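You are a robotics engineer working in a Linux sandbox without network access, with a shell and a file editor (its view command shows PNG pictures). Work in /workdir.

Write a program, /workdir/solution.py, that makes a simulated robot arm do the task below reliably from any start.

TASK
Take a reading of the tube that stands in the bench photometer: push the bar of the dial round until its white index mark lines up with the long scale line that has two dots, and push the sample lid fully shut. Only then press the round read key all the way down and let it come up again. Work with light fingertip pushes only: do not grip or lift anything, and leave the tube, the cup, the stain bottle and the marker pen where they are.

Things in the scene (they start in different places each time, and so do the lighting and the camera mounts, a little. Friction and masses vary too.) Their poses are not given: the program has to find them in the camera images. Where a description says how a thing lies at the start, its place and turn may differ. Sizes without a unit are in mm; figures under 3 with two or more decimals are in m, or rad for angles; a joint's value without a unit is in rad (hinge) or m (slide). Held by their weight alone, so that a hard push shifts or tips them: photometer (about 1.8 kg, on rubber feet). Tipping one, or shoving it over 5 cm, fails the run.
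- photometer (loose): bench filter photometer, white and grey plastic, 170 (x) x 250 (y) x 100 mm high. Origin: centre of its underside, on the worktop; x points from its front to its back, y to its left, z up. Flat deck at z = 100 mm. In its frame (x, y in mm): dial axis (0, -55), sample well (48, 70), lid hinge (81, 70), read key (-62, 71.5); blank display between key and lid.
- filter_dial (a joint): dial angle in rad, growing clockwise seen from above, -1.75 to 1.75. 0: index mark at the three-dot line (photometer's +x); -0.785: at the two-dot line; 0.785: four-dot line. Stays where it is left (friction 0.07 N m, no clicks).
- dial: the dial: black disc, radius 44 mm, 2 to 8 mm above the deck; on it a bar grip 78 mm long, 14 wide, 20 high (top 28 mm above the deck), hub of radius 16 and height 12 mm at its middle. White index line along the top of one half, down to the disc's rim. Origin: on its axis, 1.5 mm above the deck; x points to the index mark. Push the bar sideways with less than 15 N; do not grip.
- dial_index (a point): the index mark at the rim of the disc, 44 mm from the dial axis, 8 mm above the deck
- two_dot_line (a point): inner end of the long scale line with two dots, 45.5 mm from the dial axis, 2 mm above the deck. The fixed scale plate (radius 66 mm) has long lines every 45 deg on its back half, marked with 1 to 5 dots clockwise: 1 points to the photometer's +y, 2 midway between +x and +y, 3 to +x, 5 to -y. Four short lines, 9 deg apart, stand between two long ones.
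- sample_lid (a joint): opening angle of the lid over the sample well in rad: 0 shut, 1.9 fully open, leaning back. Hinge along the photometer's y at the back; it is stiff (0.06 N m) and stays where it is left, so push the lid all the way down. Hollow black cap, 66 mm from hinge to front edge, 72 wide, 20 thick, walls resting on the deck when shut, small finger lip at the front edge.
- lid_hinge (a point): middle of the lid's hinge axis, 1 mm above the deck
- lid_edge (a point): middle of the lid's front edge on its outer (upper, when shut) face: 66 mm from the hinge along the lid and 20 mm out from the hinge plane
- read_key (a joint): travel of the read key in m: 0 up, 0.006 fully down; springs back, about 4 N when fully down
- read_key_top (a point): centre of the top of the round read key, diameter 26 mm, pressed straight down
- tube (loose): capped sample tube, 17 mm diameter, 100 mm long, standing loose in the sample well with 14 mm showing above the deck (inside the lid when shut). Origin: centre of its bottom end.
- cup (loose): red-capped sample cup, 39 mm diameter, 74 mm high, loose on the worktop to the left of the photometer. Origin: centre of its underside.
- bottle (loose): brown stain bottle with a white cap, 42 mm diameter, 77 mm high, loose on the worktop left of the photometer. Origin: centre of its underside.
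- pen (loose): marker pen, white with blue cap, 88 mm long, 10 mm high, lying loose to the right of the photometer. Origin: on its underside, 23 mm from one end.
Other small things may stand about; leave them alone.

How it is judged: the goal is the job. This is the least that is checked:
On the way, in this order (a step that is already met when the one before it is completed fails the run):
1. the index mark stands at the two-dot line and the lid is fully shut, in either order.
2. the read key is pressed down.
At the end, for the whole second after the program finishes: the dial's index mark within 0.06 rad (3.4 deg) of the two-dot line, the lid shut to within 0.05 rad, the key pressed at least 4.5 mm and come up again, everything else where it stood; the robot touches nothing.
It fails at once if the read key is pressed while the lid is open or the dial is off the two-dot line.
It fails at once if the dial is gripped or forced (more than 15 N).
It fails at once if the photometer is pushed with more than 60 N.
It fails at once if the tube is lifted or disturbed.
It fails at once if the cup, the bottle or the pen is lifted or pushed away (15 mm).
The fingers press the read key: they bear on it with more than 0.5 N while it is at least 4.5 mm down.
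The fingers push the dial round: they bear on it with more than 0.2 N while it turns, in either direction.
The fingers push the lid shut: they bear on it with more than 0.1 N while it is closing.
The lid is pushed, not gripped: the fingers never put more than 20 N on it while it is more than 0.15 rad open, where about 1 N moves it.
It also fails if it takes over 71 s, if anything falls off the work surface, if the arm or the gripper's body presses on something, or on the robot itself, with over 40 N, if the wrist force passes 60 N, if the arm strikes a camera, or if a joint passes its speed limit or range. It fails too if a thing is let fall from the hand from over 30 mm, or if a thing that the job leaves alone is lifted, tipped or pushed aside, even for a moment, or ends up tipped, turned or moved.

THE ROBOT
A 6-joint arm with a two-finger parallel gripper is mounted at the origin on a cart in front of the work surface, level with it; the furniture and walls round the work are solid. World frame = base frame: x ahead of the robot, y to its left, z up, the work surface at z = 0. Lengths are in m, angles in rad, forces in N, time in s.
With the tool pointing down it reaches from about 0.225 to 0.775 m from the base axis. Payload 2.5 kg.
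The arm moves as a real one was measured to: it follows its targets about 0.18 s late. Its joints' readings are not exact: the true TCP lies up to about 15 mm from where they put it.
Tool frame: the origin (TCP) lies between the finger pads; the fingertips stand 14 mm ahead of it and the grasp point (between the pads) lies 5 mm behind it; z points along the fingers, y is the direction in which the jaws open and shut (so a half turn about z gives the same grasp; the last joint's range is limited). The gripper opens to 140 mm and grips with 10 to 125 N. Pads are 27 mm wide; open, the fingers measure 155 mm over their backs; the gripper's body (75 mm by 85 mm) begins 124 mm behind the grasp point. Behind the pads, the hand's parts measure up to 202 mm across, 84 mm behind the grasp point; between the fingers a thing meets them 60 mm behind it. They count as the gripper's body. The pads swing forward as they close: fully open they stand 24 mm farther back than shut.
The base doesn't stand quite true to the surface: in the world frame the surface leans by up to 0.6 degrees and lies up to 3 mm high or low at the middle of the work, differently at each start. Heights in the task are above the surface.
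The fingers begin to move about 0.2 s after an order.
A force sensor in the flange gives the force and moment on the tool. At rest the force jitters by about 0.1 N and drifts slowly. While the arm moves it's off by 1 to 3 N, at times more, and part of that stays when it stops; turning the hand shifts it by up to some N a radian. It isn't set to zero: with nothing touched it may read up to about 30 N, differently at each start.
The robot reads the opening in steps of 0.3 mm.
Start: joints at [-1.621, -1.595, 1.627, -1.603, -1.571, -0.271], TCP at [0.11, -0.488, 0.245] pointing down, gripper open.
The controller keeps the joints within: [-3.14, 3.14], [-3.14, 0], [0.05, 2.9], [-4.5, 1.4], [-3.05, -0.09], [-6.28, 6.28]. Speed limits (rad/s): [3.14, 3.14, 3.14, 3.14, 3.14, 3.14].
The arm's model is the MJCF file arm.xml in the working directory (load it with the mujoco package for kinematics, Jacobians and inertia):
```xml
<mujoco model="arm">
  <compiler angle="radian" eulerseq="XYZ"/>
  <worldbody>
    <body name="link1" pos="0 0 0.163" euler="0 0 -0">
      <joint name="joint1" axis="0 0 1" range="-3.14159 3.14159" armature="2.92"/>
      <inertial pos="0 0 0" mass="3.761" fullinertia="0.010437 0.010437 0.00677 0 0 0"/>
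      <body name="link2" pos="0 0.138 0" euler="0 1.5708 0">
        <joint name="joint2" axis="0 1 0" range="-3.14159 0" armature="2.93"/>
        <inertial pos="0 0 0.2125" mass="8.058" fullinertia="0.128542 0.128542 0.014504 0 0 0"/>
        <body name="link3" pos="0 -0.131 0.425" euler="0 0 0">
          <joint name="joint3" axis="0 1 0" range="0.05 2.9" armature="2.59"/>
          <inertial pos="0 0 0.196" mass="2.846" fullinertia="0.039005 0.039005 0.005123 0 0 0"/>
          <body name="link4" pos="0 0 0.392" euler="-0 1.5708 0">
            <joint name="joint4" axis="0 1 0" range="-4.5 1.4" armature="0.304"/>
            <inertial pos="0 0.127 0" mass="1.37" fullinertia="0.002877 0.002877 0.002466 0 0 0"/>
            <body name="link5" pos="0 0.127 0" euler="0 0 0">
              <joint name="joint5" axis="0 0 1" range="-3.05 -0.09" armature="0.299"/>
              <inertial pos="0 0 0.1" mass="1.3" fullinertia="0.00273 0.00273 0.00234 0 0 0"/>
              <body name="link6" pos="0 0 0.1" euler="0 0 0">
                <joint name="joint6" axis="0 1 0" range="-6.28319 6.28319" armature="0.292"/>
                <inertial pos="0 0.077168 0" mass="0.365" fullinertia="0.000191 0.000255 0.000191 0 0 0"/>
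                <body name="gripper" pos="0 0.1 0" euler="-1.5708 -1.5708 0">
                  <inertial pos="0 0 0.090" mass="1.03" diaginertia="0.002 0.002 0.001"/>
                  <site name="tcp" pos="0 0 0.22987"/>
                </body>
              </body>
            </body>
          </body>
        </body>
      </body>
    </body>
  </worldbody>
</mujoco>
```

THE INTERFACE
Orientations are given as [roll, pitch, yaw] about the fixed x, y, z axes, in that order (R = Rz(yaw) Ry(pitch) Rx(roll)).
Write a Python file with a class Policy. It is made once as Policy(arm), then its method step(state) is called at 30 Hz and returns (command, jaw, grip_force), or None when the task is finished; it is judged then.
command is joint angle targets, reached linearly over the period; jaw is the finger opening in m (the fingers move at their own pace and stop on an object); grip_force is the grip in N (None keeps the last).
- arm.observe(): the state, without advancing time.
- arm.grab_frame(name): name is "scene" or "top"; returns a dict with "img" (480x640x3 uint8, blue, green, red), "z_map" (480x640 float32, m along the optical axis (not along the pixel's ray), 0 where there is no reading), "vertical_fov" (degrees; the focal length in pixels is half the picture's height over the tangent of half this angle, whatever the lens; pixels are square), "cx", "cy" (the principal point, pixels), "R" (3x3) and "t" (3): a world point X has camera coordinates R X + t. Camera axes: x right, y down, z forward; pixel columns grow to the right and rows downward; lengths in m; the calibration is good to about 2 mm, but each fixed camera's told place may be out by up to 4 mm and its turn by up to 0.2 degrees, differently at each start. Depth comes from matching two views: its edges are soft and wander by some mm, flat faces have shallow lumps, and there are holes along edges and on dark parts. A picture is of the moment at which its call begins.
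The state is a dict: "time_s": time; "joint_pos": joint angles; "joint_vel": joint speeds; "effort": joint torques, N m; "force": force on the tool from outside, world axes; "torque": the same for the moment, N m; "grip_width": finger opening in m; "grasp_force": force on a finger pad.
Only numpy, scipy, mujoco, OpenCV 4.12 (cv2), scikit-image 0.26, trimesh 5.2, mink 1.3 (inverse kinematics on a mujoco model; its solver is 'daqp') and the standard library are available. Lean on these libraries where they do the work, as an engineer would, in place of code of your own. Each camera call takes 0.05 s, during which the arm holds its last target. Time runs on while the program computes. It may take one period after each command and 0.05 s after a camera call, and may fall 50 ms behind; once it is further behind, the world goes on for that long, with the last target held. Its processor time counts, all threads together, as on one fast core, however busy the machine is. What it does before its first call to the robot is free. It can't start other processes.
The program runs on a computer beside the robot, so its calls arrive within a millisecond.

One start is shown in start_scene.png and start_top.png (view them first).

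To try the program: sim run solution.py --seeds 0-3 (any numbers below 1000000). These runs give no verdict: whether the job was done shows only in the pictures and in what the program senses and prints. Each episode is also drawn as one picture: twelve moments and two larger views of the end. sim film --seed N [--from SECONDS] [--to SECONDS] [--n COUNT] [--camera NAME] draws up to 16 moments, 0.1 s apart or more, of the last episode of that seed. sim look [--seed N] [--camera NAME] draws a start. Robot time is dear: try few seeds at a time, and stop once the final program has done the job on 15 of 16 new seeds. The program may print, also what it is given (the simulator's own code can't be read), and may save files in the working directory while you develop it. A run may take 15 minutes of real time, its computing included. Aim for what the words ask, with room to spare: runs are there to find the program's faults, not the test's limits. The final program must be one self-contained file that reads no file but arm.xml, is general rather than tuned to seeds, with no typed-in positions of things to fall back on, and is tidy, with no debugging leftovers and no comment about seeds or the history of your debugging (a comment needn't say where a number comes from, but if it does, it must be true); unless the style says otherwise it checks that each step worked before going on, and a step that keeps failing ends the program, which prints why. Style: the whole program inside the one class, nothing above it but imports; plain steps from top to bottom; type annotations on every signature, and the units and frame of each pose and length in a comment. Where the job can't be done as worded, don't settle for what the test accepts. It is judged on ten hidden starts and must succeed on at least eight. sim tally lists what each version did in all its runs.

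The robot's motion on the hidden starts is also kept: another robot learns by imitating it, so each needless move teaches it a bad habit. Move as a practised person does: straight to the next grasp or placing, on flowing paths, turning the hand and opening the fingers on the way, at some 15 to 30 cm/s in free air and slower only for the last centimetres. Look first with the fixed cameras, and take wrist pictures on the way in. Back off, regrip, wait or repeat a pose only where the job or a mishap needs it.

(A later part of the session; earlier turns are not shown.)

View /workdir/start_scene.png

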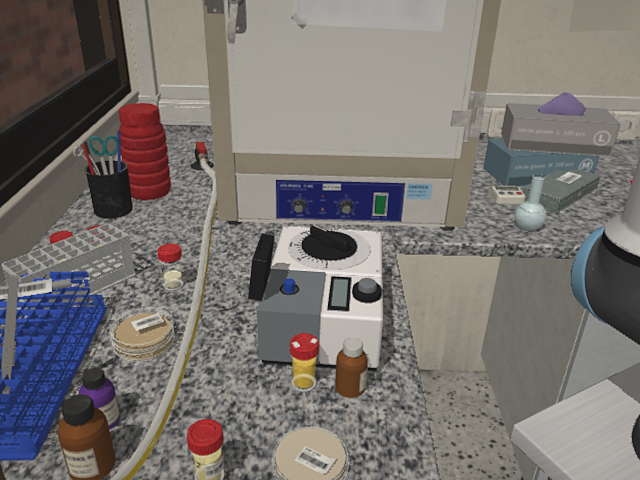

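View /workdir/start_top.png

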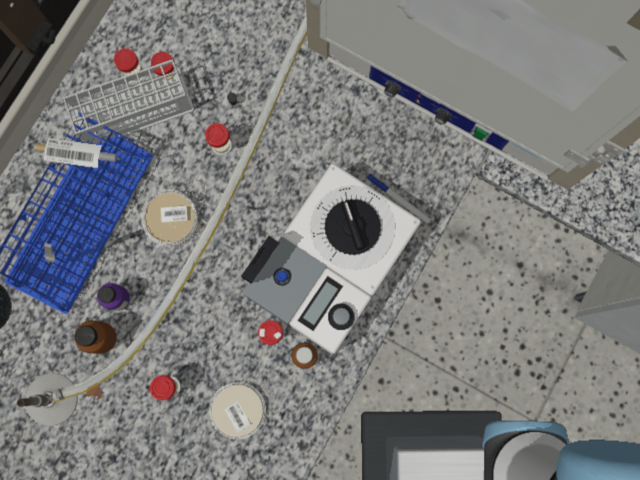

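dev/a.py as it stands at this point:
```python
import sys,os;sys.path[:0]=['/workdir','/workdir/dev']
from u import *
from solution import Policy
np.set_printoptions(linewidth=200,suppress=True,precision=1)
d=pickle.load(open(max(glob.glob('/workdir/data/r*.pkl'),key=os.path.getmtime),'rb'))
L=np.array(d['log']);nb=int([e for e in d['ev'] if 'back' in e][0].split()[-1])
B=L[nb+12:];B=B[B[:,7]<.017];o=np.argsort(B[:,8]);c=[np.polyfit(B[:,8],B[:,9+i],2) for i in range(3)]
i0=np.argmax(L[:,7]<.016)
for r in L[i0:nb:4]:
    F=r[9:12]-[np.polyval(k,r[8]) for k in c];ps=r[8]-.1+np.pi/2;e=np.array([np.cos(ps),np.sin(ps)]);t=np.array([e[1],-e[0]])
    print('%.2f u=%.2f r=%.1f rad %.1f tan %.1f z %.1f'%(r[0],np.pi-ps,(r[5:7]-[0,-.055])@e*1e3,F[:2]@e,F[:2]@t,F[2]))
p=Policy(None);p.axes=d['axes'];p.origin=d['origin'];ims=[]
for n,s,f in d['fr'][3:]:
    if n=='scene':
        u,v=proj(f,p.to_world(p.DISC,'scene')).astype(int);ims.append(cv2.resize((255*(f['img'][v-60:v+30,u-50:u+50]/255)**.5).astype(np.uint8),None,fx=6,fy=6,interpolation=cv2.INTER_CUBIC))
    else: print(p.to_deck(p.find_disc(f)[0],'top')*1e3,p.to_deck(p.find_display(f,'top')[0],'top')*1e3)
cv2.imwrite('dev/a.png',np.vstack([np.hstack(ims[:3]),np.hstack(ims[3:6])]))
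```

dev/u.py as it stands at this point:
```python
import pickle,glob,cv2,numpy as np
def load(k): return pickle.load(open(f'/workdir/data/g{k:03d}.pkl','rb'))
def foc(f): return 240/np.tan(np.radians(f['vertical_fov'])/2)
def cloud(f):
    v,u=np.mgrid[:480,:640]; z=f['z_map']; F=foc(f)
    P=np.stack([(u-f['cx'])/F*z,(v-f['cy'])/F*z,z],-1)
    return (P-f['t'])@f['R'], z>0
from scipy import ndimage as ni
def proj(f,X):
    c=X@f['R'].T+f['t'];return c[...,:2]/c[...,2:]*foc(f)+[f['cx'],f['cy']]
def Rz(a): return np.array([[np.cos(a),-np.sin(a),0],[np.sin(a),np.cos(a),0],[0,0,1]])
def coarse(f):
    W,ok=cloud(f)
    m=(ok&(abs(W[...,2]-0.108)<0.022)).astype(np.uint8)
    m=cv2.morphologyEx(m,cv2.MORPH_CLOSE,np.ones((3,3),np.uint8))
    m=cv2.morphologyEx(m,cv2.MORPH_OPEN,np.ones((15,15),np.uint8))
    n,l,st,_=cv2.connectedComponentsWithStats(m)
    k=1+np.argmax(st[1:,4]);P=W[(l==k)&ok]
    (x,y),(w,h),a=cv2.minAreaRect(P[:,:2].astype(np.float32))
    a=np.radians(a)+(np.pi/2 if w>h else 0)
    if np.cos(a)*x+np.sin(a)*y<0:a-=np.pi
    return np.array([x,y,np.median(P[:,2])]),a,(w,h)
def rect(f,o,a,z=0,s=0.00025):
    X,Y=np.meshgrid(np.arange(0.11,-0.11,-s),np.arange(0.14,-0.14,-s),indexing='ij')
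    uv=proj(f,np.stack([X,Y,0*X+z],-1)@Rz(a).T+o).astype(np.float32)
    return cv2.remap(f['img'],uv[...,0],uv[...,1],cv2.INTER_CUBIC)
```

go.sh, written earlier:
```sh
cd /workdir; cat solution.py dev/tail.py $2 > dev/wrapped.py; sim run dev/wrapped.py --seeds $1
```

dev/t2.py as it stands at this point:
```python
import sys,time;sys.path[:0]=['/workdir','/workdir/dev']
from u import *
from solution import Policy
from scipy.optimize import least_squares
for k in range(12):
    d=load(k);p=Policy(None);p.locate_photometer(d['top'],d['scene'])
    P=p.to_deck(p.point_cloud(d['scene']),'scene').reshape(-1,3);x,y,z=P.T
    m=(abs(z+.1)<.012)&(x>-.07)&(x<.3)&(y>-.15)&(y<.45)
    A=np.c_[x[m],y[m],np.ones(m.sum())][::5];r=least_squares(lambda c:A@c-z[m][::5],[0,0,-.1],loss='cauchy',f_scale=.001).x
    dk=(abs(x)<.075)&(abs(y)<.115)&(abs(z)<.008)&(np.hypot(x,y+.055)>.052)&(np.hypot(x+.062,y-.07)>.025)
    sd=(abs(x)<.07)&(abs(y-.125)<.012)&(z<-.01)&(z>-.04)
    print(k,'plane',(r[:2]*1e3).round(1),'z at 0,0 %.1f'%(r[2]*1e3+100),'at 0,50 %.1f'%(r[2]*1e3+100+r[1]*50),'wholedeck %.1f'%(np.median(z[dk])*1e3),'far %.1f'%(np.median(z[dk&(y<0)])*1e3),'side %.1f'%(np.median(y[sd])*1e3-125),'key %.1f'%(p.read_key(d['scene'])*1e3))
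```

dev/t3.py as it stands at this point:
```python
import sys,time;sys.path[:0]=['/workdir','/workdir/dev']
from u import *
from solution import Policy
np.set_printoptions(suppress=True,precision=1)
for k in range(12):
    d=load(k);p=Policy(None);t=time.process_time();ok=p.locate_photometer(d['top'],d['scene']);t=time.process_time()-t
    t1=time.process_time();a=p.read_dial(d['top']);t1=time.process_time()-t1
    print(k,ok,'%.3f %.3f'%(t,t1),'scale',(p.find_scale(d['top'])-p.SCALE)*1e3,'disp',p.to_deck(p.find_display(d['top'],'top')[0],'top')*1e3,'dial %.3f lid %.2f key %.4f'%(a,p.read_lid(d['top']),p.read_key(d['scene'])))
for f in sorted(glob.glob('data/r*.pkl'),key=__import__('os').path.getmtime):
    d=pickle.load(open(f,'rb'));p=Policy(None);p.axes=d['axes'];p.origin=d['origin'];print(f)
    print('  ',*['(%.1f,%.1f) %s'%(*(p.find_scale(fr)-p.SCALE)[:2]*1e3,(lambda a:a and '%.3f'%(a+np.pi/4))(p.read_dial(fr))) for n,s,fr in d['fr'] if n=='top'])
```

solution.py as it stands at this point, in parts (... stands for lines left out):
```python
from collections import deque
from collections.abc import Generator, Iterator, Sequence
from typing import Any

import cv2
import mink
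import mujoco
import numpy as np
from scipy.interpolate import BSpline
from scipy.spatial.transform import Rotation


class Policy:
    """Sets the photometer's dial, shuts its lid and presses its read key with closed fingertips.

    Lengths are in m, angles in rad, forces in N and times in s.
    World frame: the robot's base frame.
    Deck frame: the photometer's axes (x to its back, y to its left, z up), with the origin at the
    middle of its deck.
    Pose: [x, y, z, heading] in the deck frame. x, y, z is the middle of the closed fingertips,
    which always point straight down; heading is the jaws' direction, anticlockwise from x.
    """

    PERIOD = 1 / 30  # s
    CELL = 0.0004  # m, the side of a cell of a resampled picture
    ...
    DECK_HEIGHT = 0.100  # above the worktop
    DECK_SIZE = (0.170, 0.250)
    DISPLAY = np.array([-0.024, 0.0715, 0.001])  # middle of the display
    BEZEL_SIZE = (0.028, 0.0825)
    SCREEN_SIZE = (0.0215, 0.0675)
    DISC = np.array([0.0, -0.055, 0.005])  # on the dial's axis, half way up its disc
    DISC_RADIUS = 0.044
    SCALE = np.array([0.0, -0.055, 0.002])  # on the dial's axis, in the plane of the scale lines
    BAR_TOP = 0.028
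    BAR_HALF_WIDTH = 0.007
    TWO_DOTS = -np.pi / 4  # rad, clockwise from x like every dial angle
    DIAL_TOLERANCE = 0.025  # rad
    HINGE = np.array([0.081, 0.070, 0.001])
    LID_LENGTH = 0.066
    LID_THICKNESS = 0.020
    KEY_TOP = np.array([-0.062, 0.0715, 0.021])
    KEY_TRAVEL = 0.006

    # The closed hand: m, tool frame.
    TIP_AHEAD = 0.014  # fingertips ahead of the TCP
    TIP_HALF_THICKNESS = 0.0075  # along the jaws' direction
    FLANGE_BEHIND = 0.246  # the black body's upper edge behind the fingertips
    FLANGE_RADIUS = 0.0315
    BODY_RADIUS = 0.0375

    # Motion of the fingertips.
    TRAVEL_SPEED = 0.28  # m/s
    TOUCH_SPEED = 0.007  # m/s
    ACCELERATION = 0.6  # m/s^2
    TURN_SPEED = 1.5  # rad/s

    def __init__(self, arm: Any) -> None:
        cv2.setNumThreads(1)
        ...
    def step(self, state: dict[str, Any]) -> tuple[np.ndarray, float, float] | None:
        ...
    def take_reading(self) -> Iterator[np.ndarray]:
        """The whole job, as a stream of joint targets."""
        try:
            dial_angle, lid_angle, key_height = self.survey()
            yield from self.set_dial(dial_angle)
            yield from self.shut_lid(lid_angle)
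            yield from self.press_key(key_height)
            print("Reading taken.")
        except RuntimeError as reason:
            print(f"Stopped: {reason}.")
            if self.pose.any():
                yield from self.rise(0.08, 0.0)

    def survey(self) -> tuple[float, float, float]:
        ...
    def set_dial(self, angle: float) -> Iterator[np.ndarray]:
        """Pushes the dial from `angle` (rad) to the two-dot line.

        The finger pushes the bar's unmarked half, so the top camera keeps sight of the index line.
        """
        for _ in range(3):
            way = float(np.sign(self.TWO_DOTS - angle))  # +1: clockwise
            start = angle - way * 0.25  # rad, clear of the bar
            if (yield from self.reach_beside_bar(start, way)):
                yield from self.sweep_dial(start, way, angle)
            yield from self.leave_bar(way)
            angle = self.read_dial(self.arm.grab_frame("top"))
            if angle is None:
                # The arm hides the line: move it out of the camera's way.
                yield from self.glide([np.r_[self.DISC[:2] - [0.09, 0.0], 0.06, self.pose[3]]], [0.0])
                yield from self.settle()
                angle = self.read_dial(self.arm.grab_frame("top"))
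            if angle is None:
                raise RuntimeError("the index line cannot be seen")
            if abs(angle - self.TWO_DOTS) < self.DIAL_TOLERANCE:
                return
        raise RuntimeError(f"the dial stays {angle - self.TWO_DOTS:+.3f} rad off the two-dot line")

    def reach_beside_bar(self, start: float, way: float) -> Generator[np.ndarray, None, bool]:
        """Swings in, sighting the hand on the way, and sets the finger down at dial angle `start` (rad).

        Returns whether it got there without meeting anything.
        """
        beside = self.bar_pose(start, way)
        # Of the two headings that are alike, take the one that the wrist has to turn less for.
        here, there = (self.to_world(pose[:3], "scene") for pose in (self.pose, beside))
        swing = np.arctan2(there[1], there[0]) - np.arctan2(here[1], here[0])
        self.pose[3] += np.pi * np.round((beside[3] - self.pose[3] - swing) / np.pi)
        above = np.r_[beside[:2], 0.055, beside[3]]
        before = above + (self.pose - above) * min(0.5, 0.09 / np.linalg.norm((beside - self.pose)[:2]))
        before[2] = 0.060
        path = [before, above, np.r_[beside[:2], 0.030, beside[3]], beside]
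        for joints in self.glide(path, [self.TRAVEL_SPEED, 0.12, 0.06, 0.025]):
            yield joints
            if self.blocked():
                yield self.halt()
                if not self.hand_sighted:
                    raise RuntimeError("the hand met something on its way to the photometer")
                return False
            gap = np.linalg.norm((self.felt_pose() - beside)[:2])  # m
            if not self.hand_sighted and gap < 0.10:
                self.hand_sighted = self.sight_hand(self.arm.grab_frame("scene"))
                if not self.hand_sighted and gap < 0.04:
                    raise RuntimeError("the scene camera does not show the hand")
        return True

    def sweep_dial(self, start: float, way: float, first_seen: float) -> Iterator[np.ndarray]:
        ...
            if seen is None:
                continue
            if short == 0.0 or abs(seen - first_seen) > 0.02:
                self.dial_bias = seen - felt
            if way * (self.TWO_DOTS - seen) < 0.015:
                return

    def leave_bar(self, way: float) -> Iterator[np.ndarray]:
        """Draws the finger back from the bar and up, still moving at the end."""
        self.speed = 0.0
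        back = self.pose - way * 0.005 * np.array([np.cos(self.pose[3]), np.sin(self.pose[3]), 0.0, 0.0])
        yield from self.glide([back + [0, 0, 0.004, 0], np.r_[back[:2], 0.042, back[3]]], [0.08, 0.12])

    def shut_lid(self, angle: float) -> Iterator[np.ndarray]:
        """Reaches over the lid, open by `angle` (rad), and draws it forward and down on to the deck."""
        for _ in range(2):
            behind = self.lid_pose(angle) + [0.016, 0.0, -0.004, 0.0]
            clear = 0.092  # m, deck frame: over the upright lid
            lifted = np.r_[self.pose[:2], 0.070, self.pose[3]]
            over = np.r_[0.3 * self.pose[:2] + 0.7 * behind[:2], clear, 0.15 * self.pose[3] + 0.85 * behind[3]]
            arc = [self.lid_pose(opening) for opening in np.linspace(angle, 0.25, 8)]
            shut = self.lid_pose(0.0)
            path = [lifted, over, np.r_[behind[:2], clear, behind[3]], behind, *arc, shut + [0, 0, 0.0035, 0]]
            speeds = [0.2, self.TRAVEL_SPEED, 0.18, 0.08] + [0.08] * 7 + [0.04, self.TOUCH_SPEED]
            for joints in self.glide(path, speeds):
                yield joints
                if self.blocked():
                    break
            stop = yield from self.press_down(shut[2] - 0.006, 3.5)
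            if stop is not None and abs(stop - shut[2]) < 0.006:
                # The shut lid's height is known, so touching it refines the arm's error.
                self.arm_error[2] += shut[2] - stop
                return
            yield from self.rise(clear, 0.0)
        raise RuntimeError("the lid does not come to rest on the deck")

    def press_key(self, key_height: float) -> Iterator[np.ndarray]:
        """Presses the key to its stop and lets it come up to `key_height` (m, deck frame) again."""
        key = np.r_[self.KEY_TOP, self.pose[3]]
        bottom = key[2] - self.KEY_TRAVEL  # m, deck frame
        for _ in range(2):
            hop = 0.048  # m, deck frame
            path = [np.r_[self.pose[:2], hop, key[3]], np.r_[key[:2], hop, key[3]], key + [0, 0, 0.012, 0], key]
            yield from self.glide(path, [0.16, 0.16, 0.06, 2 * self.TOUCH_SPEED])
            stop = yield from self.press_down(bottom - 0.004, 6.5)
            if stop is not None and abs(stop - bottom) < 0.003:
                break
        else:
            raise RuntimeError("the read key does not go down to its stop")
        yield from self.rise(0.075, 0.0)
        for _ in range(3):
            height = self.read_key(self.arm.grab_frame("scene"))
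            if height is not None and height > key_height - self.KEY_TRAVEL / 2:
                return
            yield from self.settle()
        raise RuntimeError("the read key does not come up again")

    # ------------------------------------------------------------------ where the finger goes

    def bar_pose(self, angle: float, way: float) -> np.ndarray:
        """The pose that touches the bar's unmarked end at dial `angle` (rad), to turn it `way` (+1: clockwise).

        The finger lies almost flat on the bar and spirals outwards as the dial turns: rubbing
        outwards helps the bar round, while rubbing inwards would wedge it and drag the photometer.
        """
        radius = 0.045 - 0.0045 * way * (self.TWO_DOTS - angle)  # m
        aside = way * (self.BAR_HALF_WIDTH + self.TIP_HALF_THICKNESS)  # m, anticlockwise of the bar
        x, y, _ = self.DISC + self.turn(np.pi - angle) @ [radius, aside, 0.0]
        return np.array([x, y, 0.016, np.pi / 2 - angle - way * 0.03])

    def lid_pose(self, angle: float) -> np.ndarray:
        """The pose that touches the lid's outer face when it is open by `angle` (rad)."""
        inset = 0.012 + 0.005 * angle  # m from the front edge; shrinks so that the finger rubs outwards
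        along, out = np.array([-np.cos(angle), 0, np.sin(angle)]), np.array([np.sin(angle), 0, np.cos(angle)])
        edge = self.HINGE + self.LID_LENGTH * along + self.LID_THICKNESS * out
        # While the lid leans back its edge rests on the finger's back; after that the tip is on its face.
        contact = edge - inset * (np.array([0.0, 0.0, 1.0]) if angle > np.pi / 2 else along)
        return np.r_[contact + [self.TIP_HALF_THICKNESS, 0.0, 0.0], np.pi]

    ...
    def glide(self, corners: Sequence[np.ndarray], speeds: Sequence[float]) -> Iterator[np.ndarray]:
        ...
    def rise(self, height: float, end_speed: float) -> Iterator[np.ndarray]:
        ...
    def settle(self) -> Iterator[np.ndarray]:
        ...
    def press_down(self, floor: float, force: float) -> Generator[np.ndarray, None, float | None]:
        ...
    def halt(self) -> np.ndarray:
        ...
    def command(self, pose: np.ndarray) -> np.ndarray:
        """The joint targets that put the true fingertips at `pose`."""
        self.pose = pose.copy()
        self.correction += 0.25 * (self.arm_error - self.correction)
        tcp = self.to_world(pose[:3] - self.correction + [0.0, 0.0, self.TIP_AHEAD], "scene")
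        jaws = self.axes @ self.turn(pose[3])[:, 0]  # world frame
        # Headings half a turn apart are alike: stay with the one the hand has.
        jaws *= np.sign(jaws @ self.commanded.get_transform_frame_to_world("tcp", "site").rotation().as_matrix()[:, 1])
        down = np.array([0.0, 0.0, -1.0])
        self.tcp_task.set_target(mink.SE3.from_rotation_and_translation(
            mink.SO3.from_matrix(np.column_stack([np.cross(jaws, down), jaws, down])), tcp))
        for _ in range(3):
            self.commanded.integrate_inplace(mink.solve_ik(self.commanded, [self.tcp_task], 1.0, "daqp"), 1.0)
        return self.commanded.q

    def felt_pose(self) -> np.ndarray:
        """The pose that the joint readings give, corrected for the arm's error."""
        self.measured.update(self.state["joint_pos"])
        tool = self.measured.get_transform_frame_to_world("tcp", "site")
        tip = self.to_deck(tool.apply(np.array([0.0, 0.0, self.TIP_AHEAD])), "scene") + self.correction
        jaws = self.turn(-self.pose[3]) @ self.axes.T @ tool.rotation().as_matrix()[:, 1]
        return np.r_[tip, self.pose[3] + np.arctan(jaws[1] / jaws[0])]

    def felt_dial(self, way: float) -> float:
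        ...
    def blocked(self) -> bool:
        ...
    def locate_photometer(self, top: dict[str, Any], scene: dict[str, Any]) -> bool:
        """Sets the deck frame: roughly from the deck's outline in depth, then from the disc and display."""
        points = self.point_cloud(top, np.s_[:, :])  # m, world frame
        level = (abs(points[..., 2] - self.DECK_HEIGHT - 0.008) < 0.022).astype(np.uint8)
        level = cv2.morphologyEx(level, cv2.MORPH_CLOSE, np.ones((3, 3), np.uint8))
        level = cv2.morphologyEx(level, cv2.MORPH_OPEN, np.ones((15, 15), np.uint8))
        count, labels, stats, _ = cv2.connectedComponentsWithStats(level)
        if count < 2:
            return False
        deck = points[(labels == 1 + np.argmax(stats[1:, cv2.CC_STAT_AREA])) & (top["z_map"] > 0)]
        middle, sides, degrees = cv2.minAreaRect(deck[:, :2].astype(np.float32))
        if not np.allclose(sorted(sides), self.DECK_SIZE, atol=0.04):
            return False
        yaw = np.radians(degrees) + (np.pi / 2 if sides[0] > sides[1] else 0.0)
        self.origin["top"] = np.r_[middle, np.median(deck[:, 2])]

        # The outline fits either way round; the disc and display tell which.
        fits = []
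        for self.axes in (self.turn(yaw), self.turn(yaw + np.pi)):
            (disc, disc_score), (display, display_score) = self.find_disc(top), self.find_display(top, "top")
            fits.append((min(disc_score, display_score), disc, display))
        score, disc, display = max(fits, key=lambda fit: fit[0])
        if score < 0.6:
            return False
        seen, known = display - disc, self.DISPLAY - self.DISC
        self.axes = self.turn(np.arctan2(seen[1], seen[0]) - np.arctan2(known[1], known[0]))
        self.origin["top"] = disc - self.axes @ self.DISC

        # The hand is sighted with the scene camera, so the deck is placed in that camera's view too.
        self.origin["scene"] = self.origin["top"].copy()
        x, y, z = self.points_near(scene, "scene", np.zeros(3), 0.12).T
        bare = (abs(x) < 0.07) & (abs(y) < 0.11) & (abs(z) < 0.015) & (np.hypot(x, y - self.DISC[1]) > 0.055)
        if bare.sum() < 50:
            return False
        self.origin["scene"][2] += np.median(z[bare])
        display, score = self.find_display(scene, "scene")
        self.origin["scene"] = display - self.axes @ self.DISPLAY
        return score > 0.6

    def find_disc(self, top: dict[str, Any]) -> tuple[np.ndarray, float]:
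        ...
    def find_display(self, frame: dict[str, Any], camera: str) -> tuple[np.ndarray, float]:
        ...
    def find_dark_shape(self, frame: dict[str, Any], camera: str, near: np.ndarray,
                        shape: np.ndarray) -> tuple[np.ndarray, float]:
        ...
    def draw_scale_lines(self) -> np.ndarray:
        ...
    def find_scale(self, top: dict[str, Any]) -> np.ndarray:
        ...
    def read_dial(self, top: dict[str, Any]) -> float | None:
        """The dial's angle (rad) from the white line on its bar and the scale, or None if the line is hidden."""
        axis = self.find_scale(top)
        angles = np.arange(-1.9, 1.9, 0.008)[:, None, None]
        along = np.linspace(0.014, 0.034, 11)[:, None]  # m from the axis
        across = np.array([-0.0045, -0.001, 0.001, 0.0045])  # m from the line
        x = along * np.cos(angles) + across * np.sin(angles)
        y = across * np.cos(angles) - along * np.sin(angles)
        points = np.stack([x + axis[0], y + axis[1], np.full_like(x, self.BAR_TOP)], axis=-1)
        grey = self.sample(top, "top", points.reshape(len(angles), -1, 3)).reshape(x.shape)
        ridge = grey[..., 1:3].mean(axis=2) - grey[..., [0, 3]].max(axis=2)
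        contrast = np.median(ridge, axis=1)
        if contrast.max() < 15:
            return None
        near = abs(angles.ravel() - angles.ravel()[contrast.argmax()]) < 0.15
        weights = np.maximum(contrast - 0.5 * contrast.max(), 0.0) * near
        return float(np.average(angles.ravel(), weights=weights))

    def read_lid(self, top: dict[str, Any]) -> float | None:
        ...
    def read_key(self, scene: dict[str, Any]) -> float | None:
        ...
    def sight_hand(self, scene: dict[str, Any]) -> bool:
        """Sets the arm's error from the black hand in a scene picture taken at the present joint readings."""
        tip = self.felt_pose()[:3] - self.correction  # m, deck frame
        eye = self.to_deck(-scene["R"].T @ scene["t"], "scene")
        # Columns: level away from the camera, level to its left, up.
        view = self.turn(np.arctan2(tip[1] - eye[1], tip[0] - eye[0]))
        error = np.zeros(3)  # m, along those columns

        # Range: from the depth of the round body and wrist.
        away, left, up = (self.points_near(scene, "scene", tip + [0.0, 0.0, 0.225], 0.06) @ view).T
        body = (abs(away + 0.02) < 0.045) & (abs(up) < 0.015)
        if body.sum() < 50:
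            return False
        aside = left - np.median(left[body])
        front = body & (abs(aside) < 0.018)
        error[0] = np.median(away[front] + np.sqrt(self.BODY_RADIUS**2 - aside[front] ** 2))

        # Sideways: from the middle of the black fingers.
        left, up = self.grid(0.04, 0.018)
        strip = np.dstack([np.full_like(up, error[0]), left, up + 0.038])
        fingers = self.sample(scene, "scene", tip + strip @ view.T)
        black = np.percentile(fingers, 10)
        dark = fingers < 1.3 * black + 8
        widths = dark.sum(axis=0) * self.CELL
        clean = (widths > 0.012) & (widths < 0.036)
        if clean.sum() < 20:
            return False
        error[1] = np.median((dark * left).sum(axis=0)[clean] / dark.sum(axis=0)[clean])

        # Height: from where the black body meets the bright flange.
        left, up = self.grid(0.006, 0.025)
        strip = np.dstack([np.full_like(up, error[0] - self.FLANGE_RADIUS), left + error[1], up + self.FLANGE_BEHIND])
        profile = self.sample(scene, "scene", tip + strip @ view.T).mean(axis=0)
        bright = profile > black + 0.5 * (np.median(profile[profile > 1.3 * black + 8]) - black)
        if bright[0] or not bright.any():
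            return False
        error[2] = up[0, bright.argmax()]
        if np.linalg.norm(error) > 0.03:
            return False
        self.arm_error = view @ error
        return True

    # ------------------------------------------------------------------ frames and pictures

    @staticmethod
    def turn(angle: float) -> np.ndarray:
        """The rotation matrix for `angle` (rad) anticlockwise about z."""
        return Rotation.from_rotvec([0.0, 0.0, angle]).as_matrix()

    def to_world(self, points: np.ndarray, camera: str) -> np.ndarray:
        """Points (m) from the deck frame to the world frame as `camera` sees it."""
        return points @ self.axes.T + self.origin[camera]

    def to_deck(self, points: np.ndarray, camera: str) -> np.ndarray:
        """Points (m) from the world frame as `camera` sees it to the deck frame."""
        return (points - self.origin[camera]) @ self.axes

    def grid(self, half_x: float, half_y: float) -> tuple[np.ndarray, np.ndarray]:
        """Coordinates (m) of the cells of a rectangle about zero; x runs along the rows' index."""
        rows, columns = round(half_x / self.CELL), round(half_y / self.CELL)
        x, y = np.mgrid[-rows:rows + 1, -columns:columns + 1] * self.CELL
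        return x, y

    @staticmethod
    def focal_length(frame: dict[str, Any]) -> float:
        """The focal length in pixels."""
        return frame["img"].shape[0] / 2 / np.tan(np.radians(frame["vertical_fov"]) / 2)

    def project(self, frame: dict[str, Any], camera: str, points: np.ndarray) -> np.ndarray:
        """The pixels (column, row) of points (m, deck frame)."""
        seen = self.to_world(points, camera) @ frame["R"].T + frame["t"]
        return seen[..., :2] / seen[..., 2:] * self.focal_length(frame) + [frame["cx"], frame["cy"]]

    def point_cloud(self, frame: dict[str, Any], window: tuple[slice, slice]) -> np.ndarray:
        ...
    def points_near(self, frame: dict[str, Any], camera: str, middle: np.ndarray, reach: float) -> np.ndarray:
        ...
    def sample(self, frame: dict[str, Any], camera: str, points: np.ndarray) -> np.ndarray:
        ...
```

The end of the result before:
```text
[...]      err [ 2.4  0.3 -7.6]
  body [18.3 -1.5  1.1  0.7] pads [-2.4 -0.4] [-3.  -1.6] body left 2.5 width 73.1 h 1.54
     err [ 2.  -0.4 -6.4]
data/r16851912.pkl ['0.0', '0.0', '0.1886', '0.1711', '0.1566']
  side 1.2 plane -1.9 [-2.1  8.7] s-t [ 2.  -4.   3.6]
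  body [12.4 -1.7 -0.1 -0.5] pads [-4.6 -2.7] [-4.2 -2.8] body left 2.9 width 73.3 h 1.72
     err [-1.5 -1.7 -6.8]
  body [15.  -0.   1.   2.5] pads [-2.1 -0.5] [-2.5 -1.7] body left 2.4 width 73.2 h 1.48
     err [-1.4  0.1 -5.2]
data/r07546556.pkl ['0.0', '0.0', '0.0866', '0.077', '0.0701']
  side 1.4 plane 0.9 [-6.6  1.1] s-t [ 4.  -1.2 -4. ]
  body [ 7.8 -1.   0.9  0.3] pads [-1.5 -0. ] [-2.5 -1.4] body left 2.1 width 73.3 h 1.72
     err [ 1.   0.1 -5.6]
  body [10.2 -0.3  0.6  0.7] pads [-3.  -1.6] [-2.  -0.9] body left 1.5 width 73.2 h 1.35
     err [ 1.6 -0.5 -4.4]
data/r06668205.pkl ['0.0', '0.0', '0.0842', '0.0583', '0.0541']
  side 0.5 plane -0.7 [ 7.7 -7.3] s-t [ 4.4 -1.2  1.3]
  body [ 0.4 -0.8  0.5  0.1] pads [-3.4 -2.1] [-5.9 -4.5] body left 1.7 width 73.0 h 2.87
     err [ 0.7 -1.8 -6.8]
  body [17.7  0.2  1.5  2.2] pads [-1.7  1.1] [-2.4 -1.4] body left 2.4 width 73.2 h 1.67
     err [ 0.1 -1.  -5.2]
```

```bash
cd /workdir; python - <<'E'
s=open('solution.py').read()
def rep(a,b):
    global s
    assert s.count(a)==1,(a,s.count(a)); s=s.replace(a,b)
old=s[s.index("        x, y, z = self.points_near(scene, \"scene\", np.zeros(3), 0.12).T"):s.index("        display, score = self.find_display(scene")]
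rep(old,'''        x, y, z = self.points_near(scene, "scene", self.DISPLAY * [1, 1, 0] - [0, 0, self.DECK_HEIGHT], 0.3)[::7].T
        worktop = (abs(z) < 0.018) & (x > -0.05) & (x < 0.32) & (y > -0.22) & (y < 0.38)
        if worktop.sum() < 500:
            return False
        terms, heights = np.column_stack([x, y, np.ones_like(x)])[worktop], z[worktop]
        plane = least_squares(lambda c: terms @ c - heights, np.zeros(3), loss="cauchy", f_scale=0.0015).x
        self.origin["scene"][2] += plane[2]
''')
rep("from scipy.spatial","from scipy.optimize import least_squares\nfrom scipy.spatial")
rep("        # The hand is sighted with the scene camera, so the deck is placed in that camera's view too.\n",
"        # The hand is sighted with the scene camera, so the deck is placed in that camera's view too:\n        # its height from a plane through the worktop round it, its place from the display.\n")
rep("FLANGE_BEHIND = 0.246 ","FLANGE_BEHIND = 0.2465 ")
rep("    BODY_RADIUS = 0.0375\n","    BODY_RADIUS = 0.0375\n    TIP_GIVE = 0.0015  # how far the fingertips yield while they push the dial\n    TIP_NEARER = 0.0025  # the fingertips hang this much nearer the scene camera than the body's depth says\n")
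rep("self.BAR_HALF_WIDTH + self.TIP_HALF_THICKNESS)","self.BAR_HALF_WIDTH + self.TIP_HALF_THICKNESS - self.TIP_GIVE)")
rep("self.arm_error = view @ error","self.arm_error = view @ (error - [self.TIP_NEARER, 0.0, 0.0])")
open('solution.py','w').write(s)
E
python dev/t3.py | head -12
cat > dev/ex4.py <<'E'

P2=Policy
class Policy(P2):
    def shut_lid(s,a): yield from s.rise(.06,0.)
    def press_key(s,a): yield from ()
E
bash dev/go.sh 1-2 dev/ex4.py;bash dev/go.sh 4 dev/ex4.py; bash dev/go.sh 7-9 dev/ex4.py
```

```text
0 True 0.333 0.046 scale [-0.2  0.1  0. ] disp [-24.   71.1   1. ] dial 0.032 lid 1.46 key 0.0196
1 True 0.203 0.042 scale [-0.4 -0.4  0. ] disp [-24.   71.5   1. ] dial -0.017 lid 1.83 key 0.0219
2 True 0.146 0.030 scale [-0.3 -0.6  0. ] disp [-23.6  70.7   1. ] dial 1.130 lid 1.56 key 0.0203
3 True 0.151 0.032 scale [0.4 0.2 0. ] disp [-24.   71.1   1. ] dial 0.506 lid 1.63 key 0.0194
4 True 0.156 0.032 scale [-0.2 -0.2  0. ] disp [-24.   71.5   1. ] dial 1.050 lid 1.84 key 0.0211
5 True 0.155 0.032 scale [-0.1 -0.4  0. ] disp [-24.   71.1   1. ] dial 0.836 lid 1.54 key 0.0188
6 True 0.186 0.035 scale [-0.2 -0.3  0. ] disp [-24.   70.7   1. ] dial 0.935 lid 1.46 key 0.0196
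7 True 0.171 0.036 scale [-0.2 -0.2  0. ] disp [-24.   71.1   1. ] dial 0.310 lid 1.43 key 0.0221
8 True 0.169 0.038 scale [-0.3 -0.2  0. ] disp [-24.   71.5   1. ] dial 1.351 lid 1.45 key 0.0198
9 True 0.178 0.038 scale [-0.1 -0.5  0. ] disp [-24.   71.1   1. ] dial 0.409 lid 1.76 key 0.0225
10 True 0.302 0.046 scale [-0.2 -0.4  0. ] disp [-23.6  70.7   1. ] dial 0.341 lid 1.75 key 0.0204
11 True 0.171 0.040 scale [ 0.5 -0.1  0. ] disp [-23.6  71.1   1. ] dial 1.450 lid 1.47 key 0.0218
seed 1: ran (9.41 s, 0.39 s of it while the program computed)
  peaks (forces smoothed over 0.04 s; joint_speed as a share of its limit): {'wrist_N': 3.0, 'joint_speed': 0.51}
  printed:
    Reading taken.
    02164464 0.00 dial err 1.9154 felt None bias 0.0 | 0.00 lid 1.5601 | 0.00 key 0.0203 | 3.76 hand True [  0.4751   4.0643 -11.6   ] at [-0.0878 -0.0033  0.0619  0.0907] | 6.24 dial err 0.4413 felt 0.3856 bias 0.0 | 6.69 dial err 0.1164 felt 0.0712 bias 0.0557 | 7.14 dial err -0.0132 felt -0.0405 bias 0.0452 | 7.56 dial err -0.0076 felt -0.0451 bias 0.0273
seed 2: ran (8.87 s, 0.38 s of it while the program computed)
  peaks (forces smoothed over 0.04 s; joint_speed as a share of its limit): {'wrist_N': 3.2, 'joint_speed': 0.5}
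  printed:
    Reading taken.
    00556651 0.00 dial err 1.2916 felt None bias 0.0 | 0.00 lid 1.6333 | 0.00 key 0.0194 | 3.62 hand True [  0.7248   8.5412 -12.    ] at [-0.1139 -0.0176  0.0622  0.6545] | 5.70 dial err 0.3835 felt 0.3703 bias 0.0 | 6.12 dial err 0.1195 felt 0.1007 bias 0.0132 | 6.60 dial err 0.0027 felt -0.014 bias 0.0188 | 7.02 dial err -0.0024 felt -0.0188 bias 0.0166
seed 1 drawn, picture: /workdir/pics/film_29_1.png
seed 2 drawn, picture: /workdir/pics/film_29_2.png
2 run
seed 4: ran (9.1 s, 0.18 s of it while the program computed)
  peaks (forces smoothed over 0.04 s; joint_speed as a share of its limit): {'wrist_N': 3.99, 'joint_speed': 0.52}
  printed:
    Reading taken.
    16851912 0.00 dial err 1.8356 felt None bias 0.0 | 0.00 lid 1.8443 | 0.00 key 0.0211 | 3.45 hand True [-1.4599  1.4114 -7.2   ] at [-0.0925 -0.043   0.0622  0.1879] | 5.90 dial err 0.4364 felt 0.3989 bias 0.0 | 6.35 dial err 0.1261 felt 0.0835 bias 0.0375 | 6.83 dial err 0.0018 felt -0.0377 bias 0.0426 | 7.25 dial err -0.0011 felt -0.0426 bias 0.0395
seed 4 drawn, picture: /workdir/pics/film_30_4.png
1 run
seed 7: ran (8.75 s, 0.33 s of it while the program computed)
  peaks (forces smoothed over 0.04 s; joint_speed as a share of its limit): {'wrist_N': 3.3, 'joint_speed': 0.49}
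  printed:
    Reading taken.
    04017705 0.00 dial err 1.095 felt None bias 0.0 | 0.00 lid 1.4332 | 0.00 key 0.0221 | 3.70 hand True [ -1.9896   1.6085 -11.2   ] at [-0.1256 -0.0153  0.0625  0.8141] | 5.68 dial err 0.3327 felt 0.3724 bias 0.0 | 6.00 dial err 0.1291 felt 0.1679 bias -0.0397 | 6.48 dial err 0.0015 felt 0.0435 bias -0.0388 | 6.90 dial err -0.0011 felt 0.0388 bias -0.042
seed 8: ran (9.37 s, 0.25 s of it while the program computed)
  peaks (forces smoothed over 0.04 s; joint_speed as a share of its limit): {'wrist_N': 4.32, 'joint_speed': 0.51}
  printed:
    Reading taken.
    00278957 0.00 dial err 2.1366 felt None bias 0.0 | 0.00 lid 1.4541 | 0.00 key 0.0198 | 3.62 hand True [-0.6847 -0.6175 -6.    ] at [-0.0823 -0.0214  0.062  -0.0994] | 6.23 dial err 0.3879 felt 0.3995 bias 0.0 | 6.62 dial err 0.1269 felt 0.137 bias -0.0117 | 7.10 dial err 0.0051 felt 0.0147 bias -0.01 | 7.52 dial err 0.0015 felt 0.0101 bias -0.0096
seed 9: ran (8.63 s, 0.22 s of it while the program computed)
  peaks (forces smoothed over 0.04 s; joint_speed as a share of its limit): {'wrist_N': 3.29, 'joint_speed': 0.5}
  printed:
    Reading taken.
    07497269 0.00 dial err 1.1942 felt None bias 0.0 | 0.00 lid 1.7583 | 0.00 key 0.0225 | 3.48 hand True [-1.5031  5.4487 -8.4   ] at [-0.1184 -0.0143  0.0622  0.7198] | 5.50 dial err 0.37 felt 0.372 bias 0.0 | 5.88 dial err 0.1269 felt 0.1231 bias -0.002 | 6.37 dial err -0.003 felt 0.0012 bias 0.0039 | 6.78 dial err -0.0049 felt -0.0038 bias -0.0042
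seed 7 drawn, picture: /workdir/pics/film_33_7.png
seed 8 drawn, picture: /workdir/pics/film_33_8.png
seed 9 drawn, picture: /workdir/pics/film_33_9.png
3 run
```

```bash
cd /workdir; python - <<'E'
import re
s=open('solution.py').read()
def rep(a,b):
    global s
    assert s.count(a)==1,(a,s.count(a)); s=s.replace(a,b)
def method(name,new):
    global s
    m=re.search(r'    def %s\(.*?(?=\n\n    (def |@|# ---)|\Z)'%name,s,re.S); s=s[:m.start()]+new.strip('\n')+s[m.end():]
rep("""    # Motion of the fingertips.
""","""    # Heights of the fingertips: m, deck frame.
    BESIDE_BAR = 0.016  # clear of the disc, below the bar's top
    OVER_BAR = 0.055
    OVER_OPEN_LID = 0.092
    OVER_KEY = 0.048
    PARKED = 0.075

    # Motion of the fingertips.
""")
rep("self.rise(0.08, 0.0)","self.rise(self.OVER_OPEN_LID)")
rep("self.rise(0.075, 0.0)","self.rise(self.PARKED)") if False else None
method('rise','''
    def rise(self, height: float) -> Iterator[np.ndarray]:
        """Lifts the fingertips from rest straight up to `height` (m, deck frame)."""
        self.speed = 0.0
        top = self.at_height(self.pose, max(height, self.pose[2]))
        yield from self.glide([(self.pose + top) / 2, top], [0.2, 0.0])
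''')
rep("""                yield from self.glide([np.r_[self.DISC[:2] - [0.09, 0.0], 0.06, self.pose[3]]], [0.0])
""","""                aside = np.r_[self.DISC[:2] - [0.09, 0.0], self.OVER_BAR, self.pose[3]]  # pose
                yield from self.glide([aside], [0.0])
""")
rep("""        above = np.r_[beside[:2], 0.055, beside[3]]
        before = above + (self.pose - above) * min(0.5, 0.09 / np.linalg.norm((beside - self.pose)[:2]))
        before[2] = 0.060
        path = [before, above, np.r_[beside[:2], 0.030, beside[3]], beside]
""","""        # Poses: the path levels out 0.09 m before the dial, where the scene camera sees the whole hand.
        above = self.at_height(beside, self.OVER_BAR)
        before = above + (self.pose - above) * min(0.5, 0.09 / np.linalg.norm((beside - self.pose)[:2]))
        path = [self.at_height(before, self.OVER_BAR + 0.005), above, self.at_height(beside, self.BAR_TOP), beside]
""")
rep("        beside = self.bar_pose(start, way)\n","        beside = self.bar_pose(start, way)  # pose\n")
rep("for pose in (self.pose, beside))\n","for pose in (self.pose, beside))  # m, world frame\n")
rep("np.arctan2(here[1], here[0])\n","np.arctan2(here[1], here[0])  # rad\n")
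method('leave_bar','''
    def leave_bar(self, way: float) -> Iterator[np.ndarray]:
        """Draws the finger 0.005 m back from the bar and up past its top, still moving at the end."""
        self.speed = 0.0
        back = self.pose - way * 0.005 * np.r_[self.turn(self.pose[3])[:, 0], 0.0]  # pose
        path = [self.at_height(back, back[2] + 0.004), self.at_height(back, self.BAR_TOP + 0.014)]  # poses
        yield from self.glide(path, [0.08, 0.12])
''')
method('shut_lid','''
    def shut_lid(self, angle: float) -> Iterator[np.ndarray]:
        """Reaches over the lid, open by `angle` (rad), and draws it forward and down on to the deck."""
        # Poses: clear behind the lid, along its swing, and on the shut lid.
        behind = self.lid_pose(angle) + [0.016, 0.0, -0.004, 0.0]
        swing = [self.lid_pose(opening) for opening in np.linspace(angle, 0.25, 8)]
        shut = self.lid_pose(0.0)
        allowance = 0.006  # m, for the error of the sighted heights
        for _ in range(2):
            path = [self.at_height(self.pose, max(self.pose[2], 0.070)),
                    self.at_height(0.3 * self.pose + 0.7 * behind, self.OVER_OPEN_LID),
                    self.at_height(behind, self.OVER_OPEN_LID),
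                    behind, *swing, self.at_height(shut, shut[2] + 0.0035)]  # poses
            speeds = [0.2, self.TRAVEL_SPEED, 0.18] + [0.08] * 8 + [0.04, self.TOUCH_SPEED]  # m/s
            for joints in self.glide(path, speeds):
                yield joints
                if self.blocked():
                    yield self.halt()
                    break
            if self.pose[2] < shut[2] + allowance and (yield from self.press_down(shut[2] - allowance, 3.5)):
                # The shut lid's height is known, so touching it refines the arm's error.
                self.arm_error[2] += shut[2] - self.pose[2]
                return
            yield from self.rise(self.OVER_OPEN_LID)
        raise RuntimeError("the lid does not come to rest on the deck")
''')
method('press_key','''
    def press_key(self, key_height: float) -> Iterator[np.ndarray]:
        """Presses the key to its stop and lets it come up to `key_height` (m, deck frame) again."""
        key = np.r_[self.KEY_TOP, self.pose[3]]  # pose
        bottom = key[2] - self.KEY_TRAVEL  # m, deck frame
        for _ in range(2):
            path = [self.at_height(self.pose, self.OVER_KEY), self.at_height(key, self.OVER_KEY),
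                    self.at_height(key, key[2] + 0.010), self.at_height(key, key[2] - 0.001)]  # poses
            yield from self.glide(path, [0.16, 0.16, 0.06, 2 * self.TOUCH_SPEED])
            # The spring alone gives about 4 N, so 7 N means that the key is on its stop.
            if (yield from self.press_down(bottom - 0.004, 7.0)) and self.pose[2] < bottom + 0.002:
                break
        else:
            raise RuntimeError("the read key does not go down to its stop")
        yield from self.rise(self.PARKED)
        for _ in range(3):
            height = self.read_key(self.arm.grab_frame("scene"))  # m, deck frame
            if height is not None and height > key_height - self.KEY_TRAVEL / 2:
                return
            yield from self.settle()
        raise RuntimeError("the read key does not come up again")
''')
method('press_down','''
    def press_down(self, floor: float, force: float) -> Generator[np.ndarray, None, bool]:
        """Creeps down until something pushes back with `force` (N), but not below `floor` (m, deck frame).

        Returns whether the fingertips were stopped; self.pose then tells where.
        """
        baseline = np.median(self.forces, axis=0)[2]  # N, world frame
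        stopped = False
        while not stopped and self.pose[2] > floor:
            yield self.command(self.at_height(self.pose, self.pose[2] - self.TOUCH_SPEED * self.PERIOD))
            stopped = bool(self.forces[-1][2] - baseline > force) or self.blocked()
        yield self.halt()
        return stopped
''')
rep("[x, y, 0.016,","[x, y, self.BESIDE_BAR,")
rep("""    def bar_pose(""",'''    @staticmethod
    def at_height(pose: np.ndarray, height: float) -> np.ndarray:
        """The same pose at another height (m, deck frame)."""
        return np.r_[pose[:2], height, pose[3]]

    def bar_pose(''')
rep("self.LID_THICKNESS * out\n","self.LID_THICKNESS * out  # m, deck frame\n")
rep("""self.TIP_AHEAD], "scene")
        jaws = self.axes @ self.turn(pose[3])[:, 0]  # world frame
        # Headings half a turn apart are alike: stay with the one the hand has.
        jaws *= np.sign(jaws @ self.commanded.get_transform_frame_to_world("tcp", "site").rotation().as_matrix()[:, 1])
""","""self.TIP_AHEAD], "scene")  # m, world frame
        jaws = self.axes @ self.turn(pose[3])[:, 0]  # direction, world frame
        # Headings half a turn apart are alike: stay with the one the hand has.
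        tool = self.commanded.get_transform_frame_to_world("tcp", "site")  # m, world frame
        jaws *= np.sign(jaws @ tool.rotation().as_matrix()[:, 1])
""")
rep("""        tool = self.measured.get_transform_frame_to_world("tcp", "site")
        tip = self.to_deck(tool.apply(np.array([0.0, 0.0, self.TIP_AHEAD])), "scene") + self.correction
""","""        tool = self.measured.get_transform_frame_to_world("tcp", "site")  # m, world frame
        tip = self.to_deck(tool.apply(np.array([0.0, 0.0, self.TIP_AHEAD])), "scene")  # m, deck frame
""")
rep("return np.r_[tip, self.pose[3] +","return np.r_[tip + self.correction, self.pose[3] +")
rep("""scene["t"], "scene")\n""","""scene["t"], "scene")  # m, deck frame\n""")
rep("axis = self.find_scale(top)\n","axis = self.find_scale(top)  # m, deck frame\n")
rep("0.008)[:, None, None]\n","0.008)[:, None, None]  # rad\n")
rep("seen, known = display - disc, self.DISPLAY - self.DISC\n","seen, known = display - disc, self.DISPLAY - self.DISC  # m, world frame and deck frame\n")
rep("""        x, y, z = self.points_near(scene, "scene", self.DISPLAY * [1, 1, 0] - [0, 0, self.DECK_HEIGHT], 0.3)[::7].T
""","""        under_display = np.r_[self.DISPLAY[:2], -self.DECK_HEIGHT]  # m, deck frame
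        x, y, z = self.points_near(scene, "scene", under_display, 0.3)[::7].T
""")
rep("""    Lengths are in m, angles in rad, forces in N and times in s.
""","""    Lengths are in m, angles in rad, speeds in m/s, forces in N and times in s.
""")
open('solution.py','w').write(s)
E
sed -i 's/s.say(.stop.,r)/s.say("stop",r,s.pose[2])/' dev/tail.py
cat > dev/ex5.py <<'E'

P2=Policy
class Policy(P2):
    first=True
    def sweep_dial(s,*a):
        if s.first: s.TWO_DOTS=-np.pi/4-.10
        yield from super().sweep_dial(*a)
        s.first=False;s.TWO_DOTS=-np.pi/4
E
cat > dev/t5.py <<'E'
import sys,os;sys.path[:0]=['/workdir','/workdir/dev']
from u import *
import mujoco
d=pickle.load(open('data/r00556651.pkl','rb'))
f0=[f for n,s,f in d['fr'] if n=='scene'][0];W,ok=cloud(f0);P=W[ok]
oven=P[(P[:,2]>.15)&(P@[.866,-.5,0]>.45)&(P@[.866,-.5,0]<.56)&(P[:,1]>-.13)&(P[:,1]<.25)]
from scipy.spatial import cKDTree
m=mujoco.MjModel.from_xml_path('arm.xml');D=mujoco.MjData(m)
n,s,f=[x for x in d['fr'] if x[0]=='top'][3]
W,ok=cloud(f);P=W[ok];n=np.array([.866,-.5,0]);door=np.median(oven[oven[:,2]>.25]@n)
D.qpos[:]=s['joint_pos'];mujoco.mj_kinematics(m,D)
print('door',door,[(i,(door-D.xpos[i]@n).round(3),D.xpos[i].round(2)) for i in (4,5,6)])
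cv2.imwrite('dev/a.png',cv2.resize(f['img'][:340,260:],None,fx=3,fy=3))
A=P[(P[:,2]>.42)&(P[:,2]<.55)&(P@n<door-.008)];h=np.histogram(door-A@n,np.arange(0.005,.1,.005));print(*zip(h[1].round(3),h[0]))
E
python dev/t5.py; bash dev/go.sh 9 dev/ex5.py
```

View /workdir/dev/a.png

```text
door 0.5295148821836699 [(4, np.float64(0.101), array([0.5 , 0.02, 0.47])), (5, np.float64(0.167), array([0.5 , 0.14, 0.47])), (6, np.float64(0.081), array([0.6 , 0.15, 0.47]))]
(np.float64(0.005), np.int64(1)) (np.float64(0.01), np.int64(0)) (np.float64(0.015), np.int64(0)) (np.float64(0.02), np.int64(1)) (np.float64(0.025), np.int64(10)) (np.float64(0.03), np.int64(15)) (np.float64(0.035), np.int64(32)) (np.float64(0.04), np.int64(45)) (np.float64(0.045), np.int64(90)) (np.float64(0.05), np.int64(131)) (np.float64(0.055), np.int64(247)) (np.float64(0.06), np.int64(298)) (np.float64(0.065), np.int64(398)) (np.float64(0.07), np.int64(440)) (np.float64(0.075), np.int64(473)) (np.float64(0.08), np.int64(527)) (np.float64(0.085), np.int64(590)) (np.float64(0.09), np.int64(628))
seed 9: ran (17.97 s, 0.07 s of it while the program computed)
  peaks (forces smoothed over 0.04 s; joint_speed as a share of its limit): {'wrist_N': 14.24, 'joint_speed': 0.5}
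  printed:
    Reading taken.
    07497269 0.00 dial err 1.1942 felt None bias 0.0 | 0.00 lid 1.7583 | 0.00 key 0.0225 | 3.34 hand True [-1.4275  5.7018 -8.    ] at [-0.1184 -0.0143  0.0622  0.7198] | 5.42 dial err 0.2674 felt 0.272 bias 0.0 | 5.81 dial err 0.0189 felt 0.024 bias -0.0046 | 6.29 dial err -0.0946 felt -0.0906 bias -0.0052 | 6.71 dial err -0.0966 felt -0.0948 bias -0.004 | 7.66 dial err -0.0963 felt -0.2863 bias -0.004 | 8.21 dial err -0.0686 felt -0.0566 bias -0.004 | 8.49 dial err -0.0056 felt 0.0073 bias 0.048 | 8.91 dial err -0.0049 felt 0.012 bias 0.0471 | 12.32 creep | 12.96 stop True 0.0217 | 14.26 creep | 15.12 stop True 0.0157 | 16.52 key 0.0213
seed 9 drawn, picture: /workdir/pics/film_34_9.png
1 run
```

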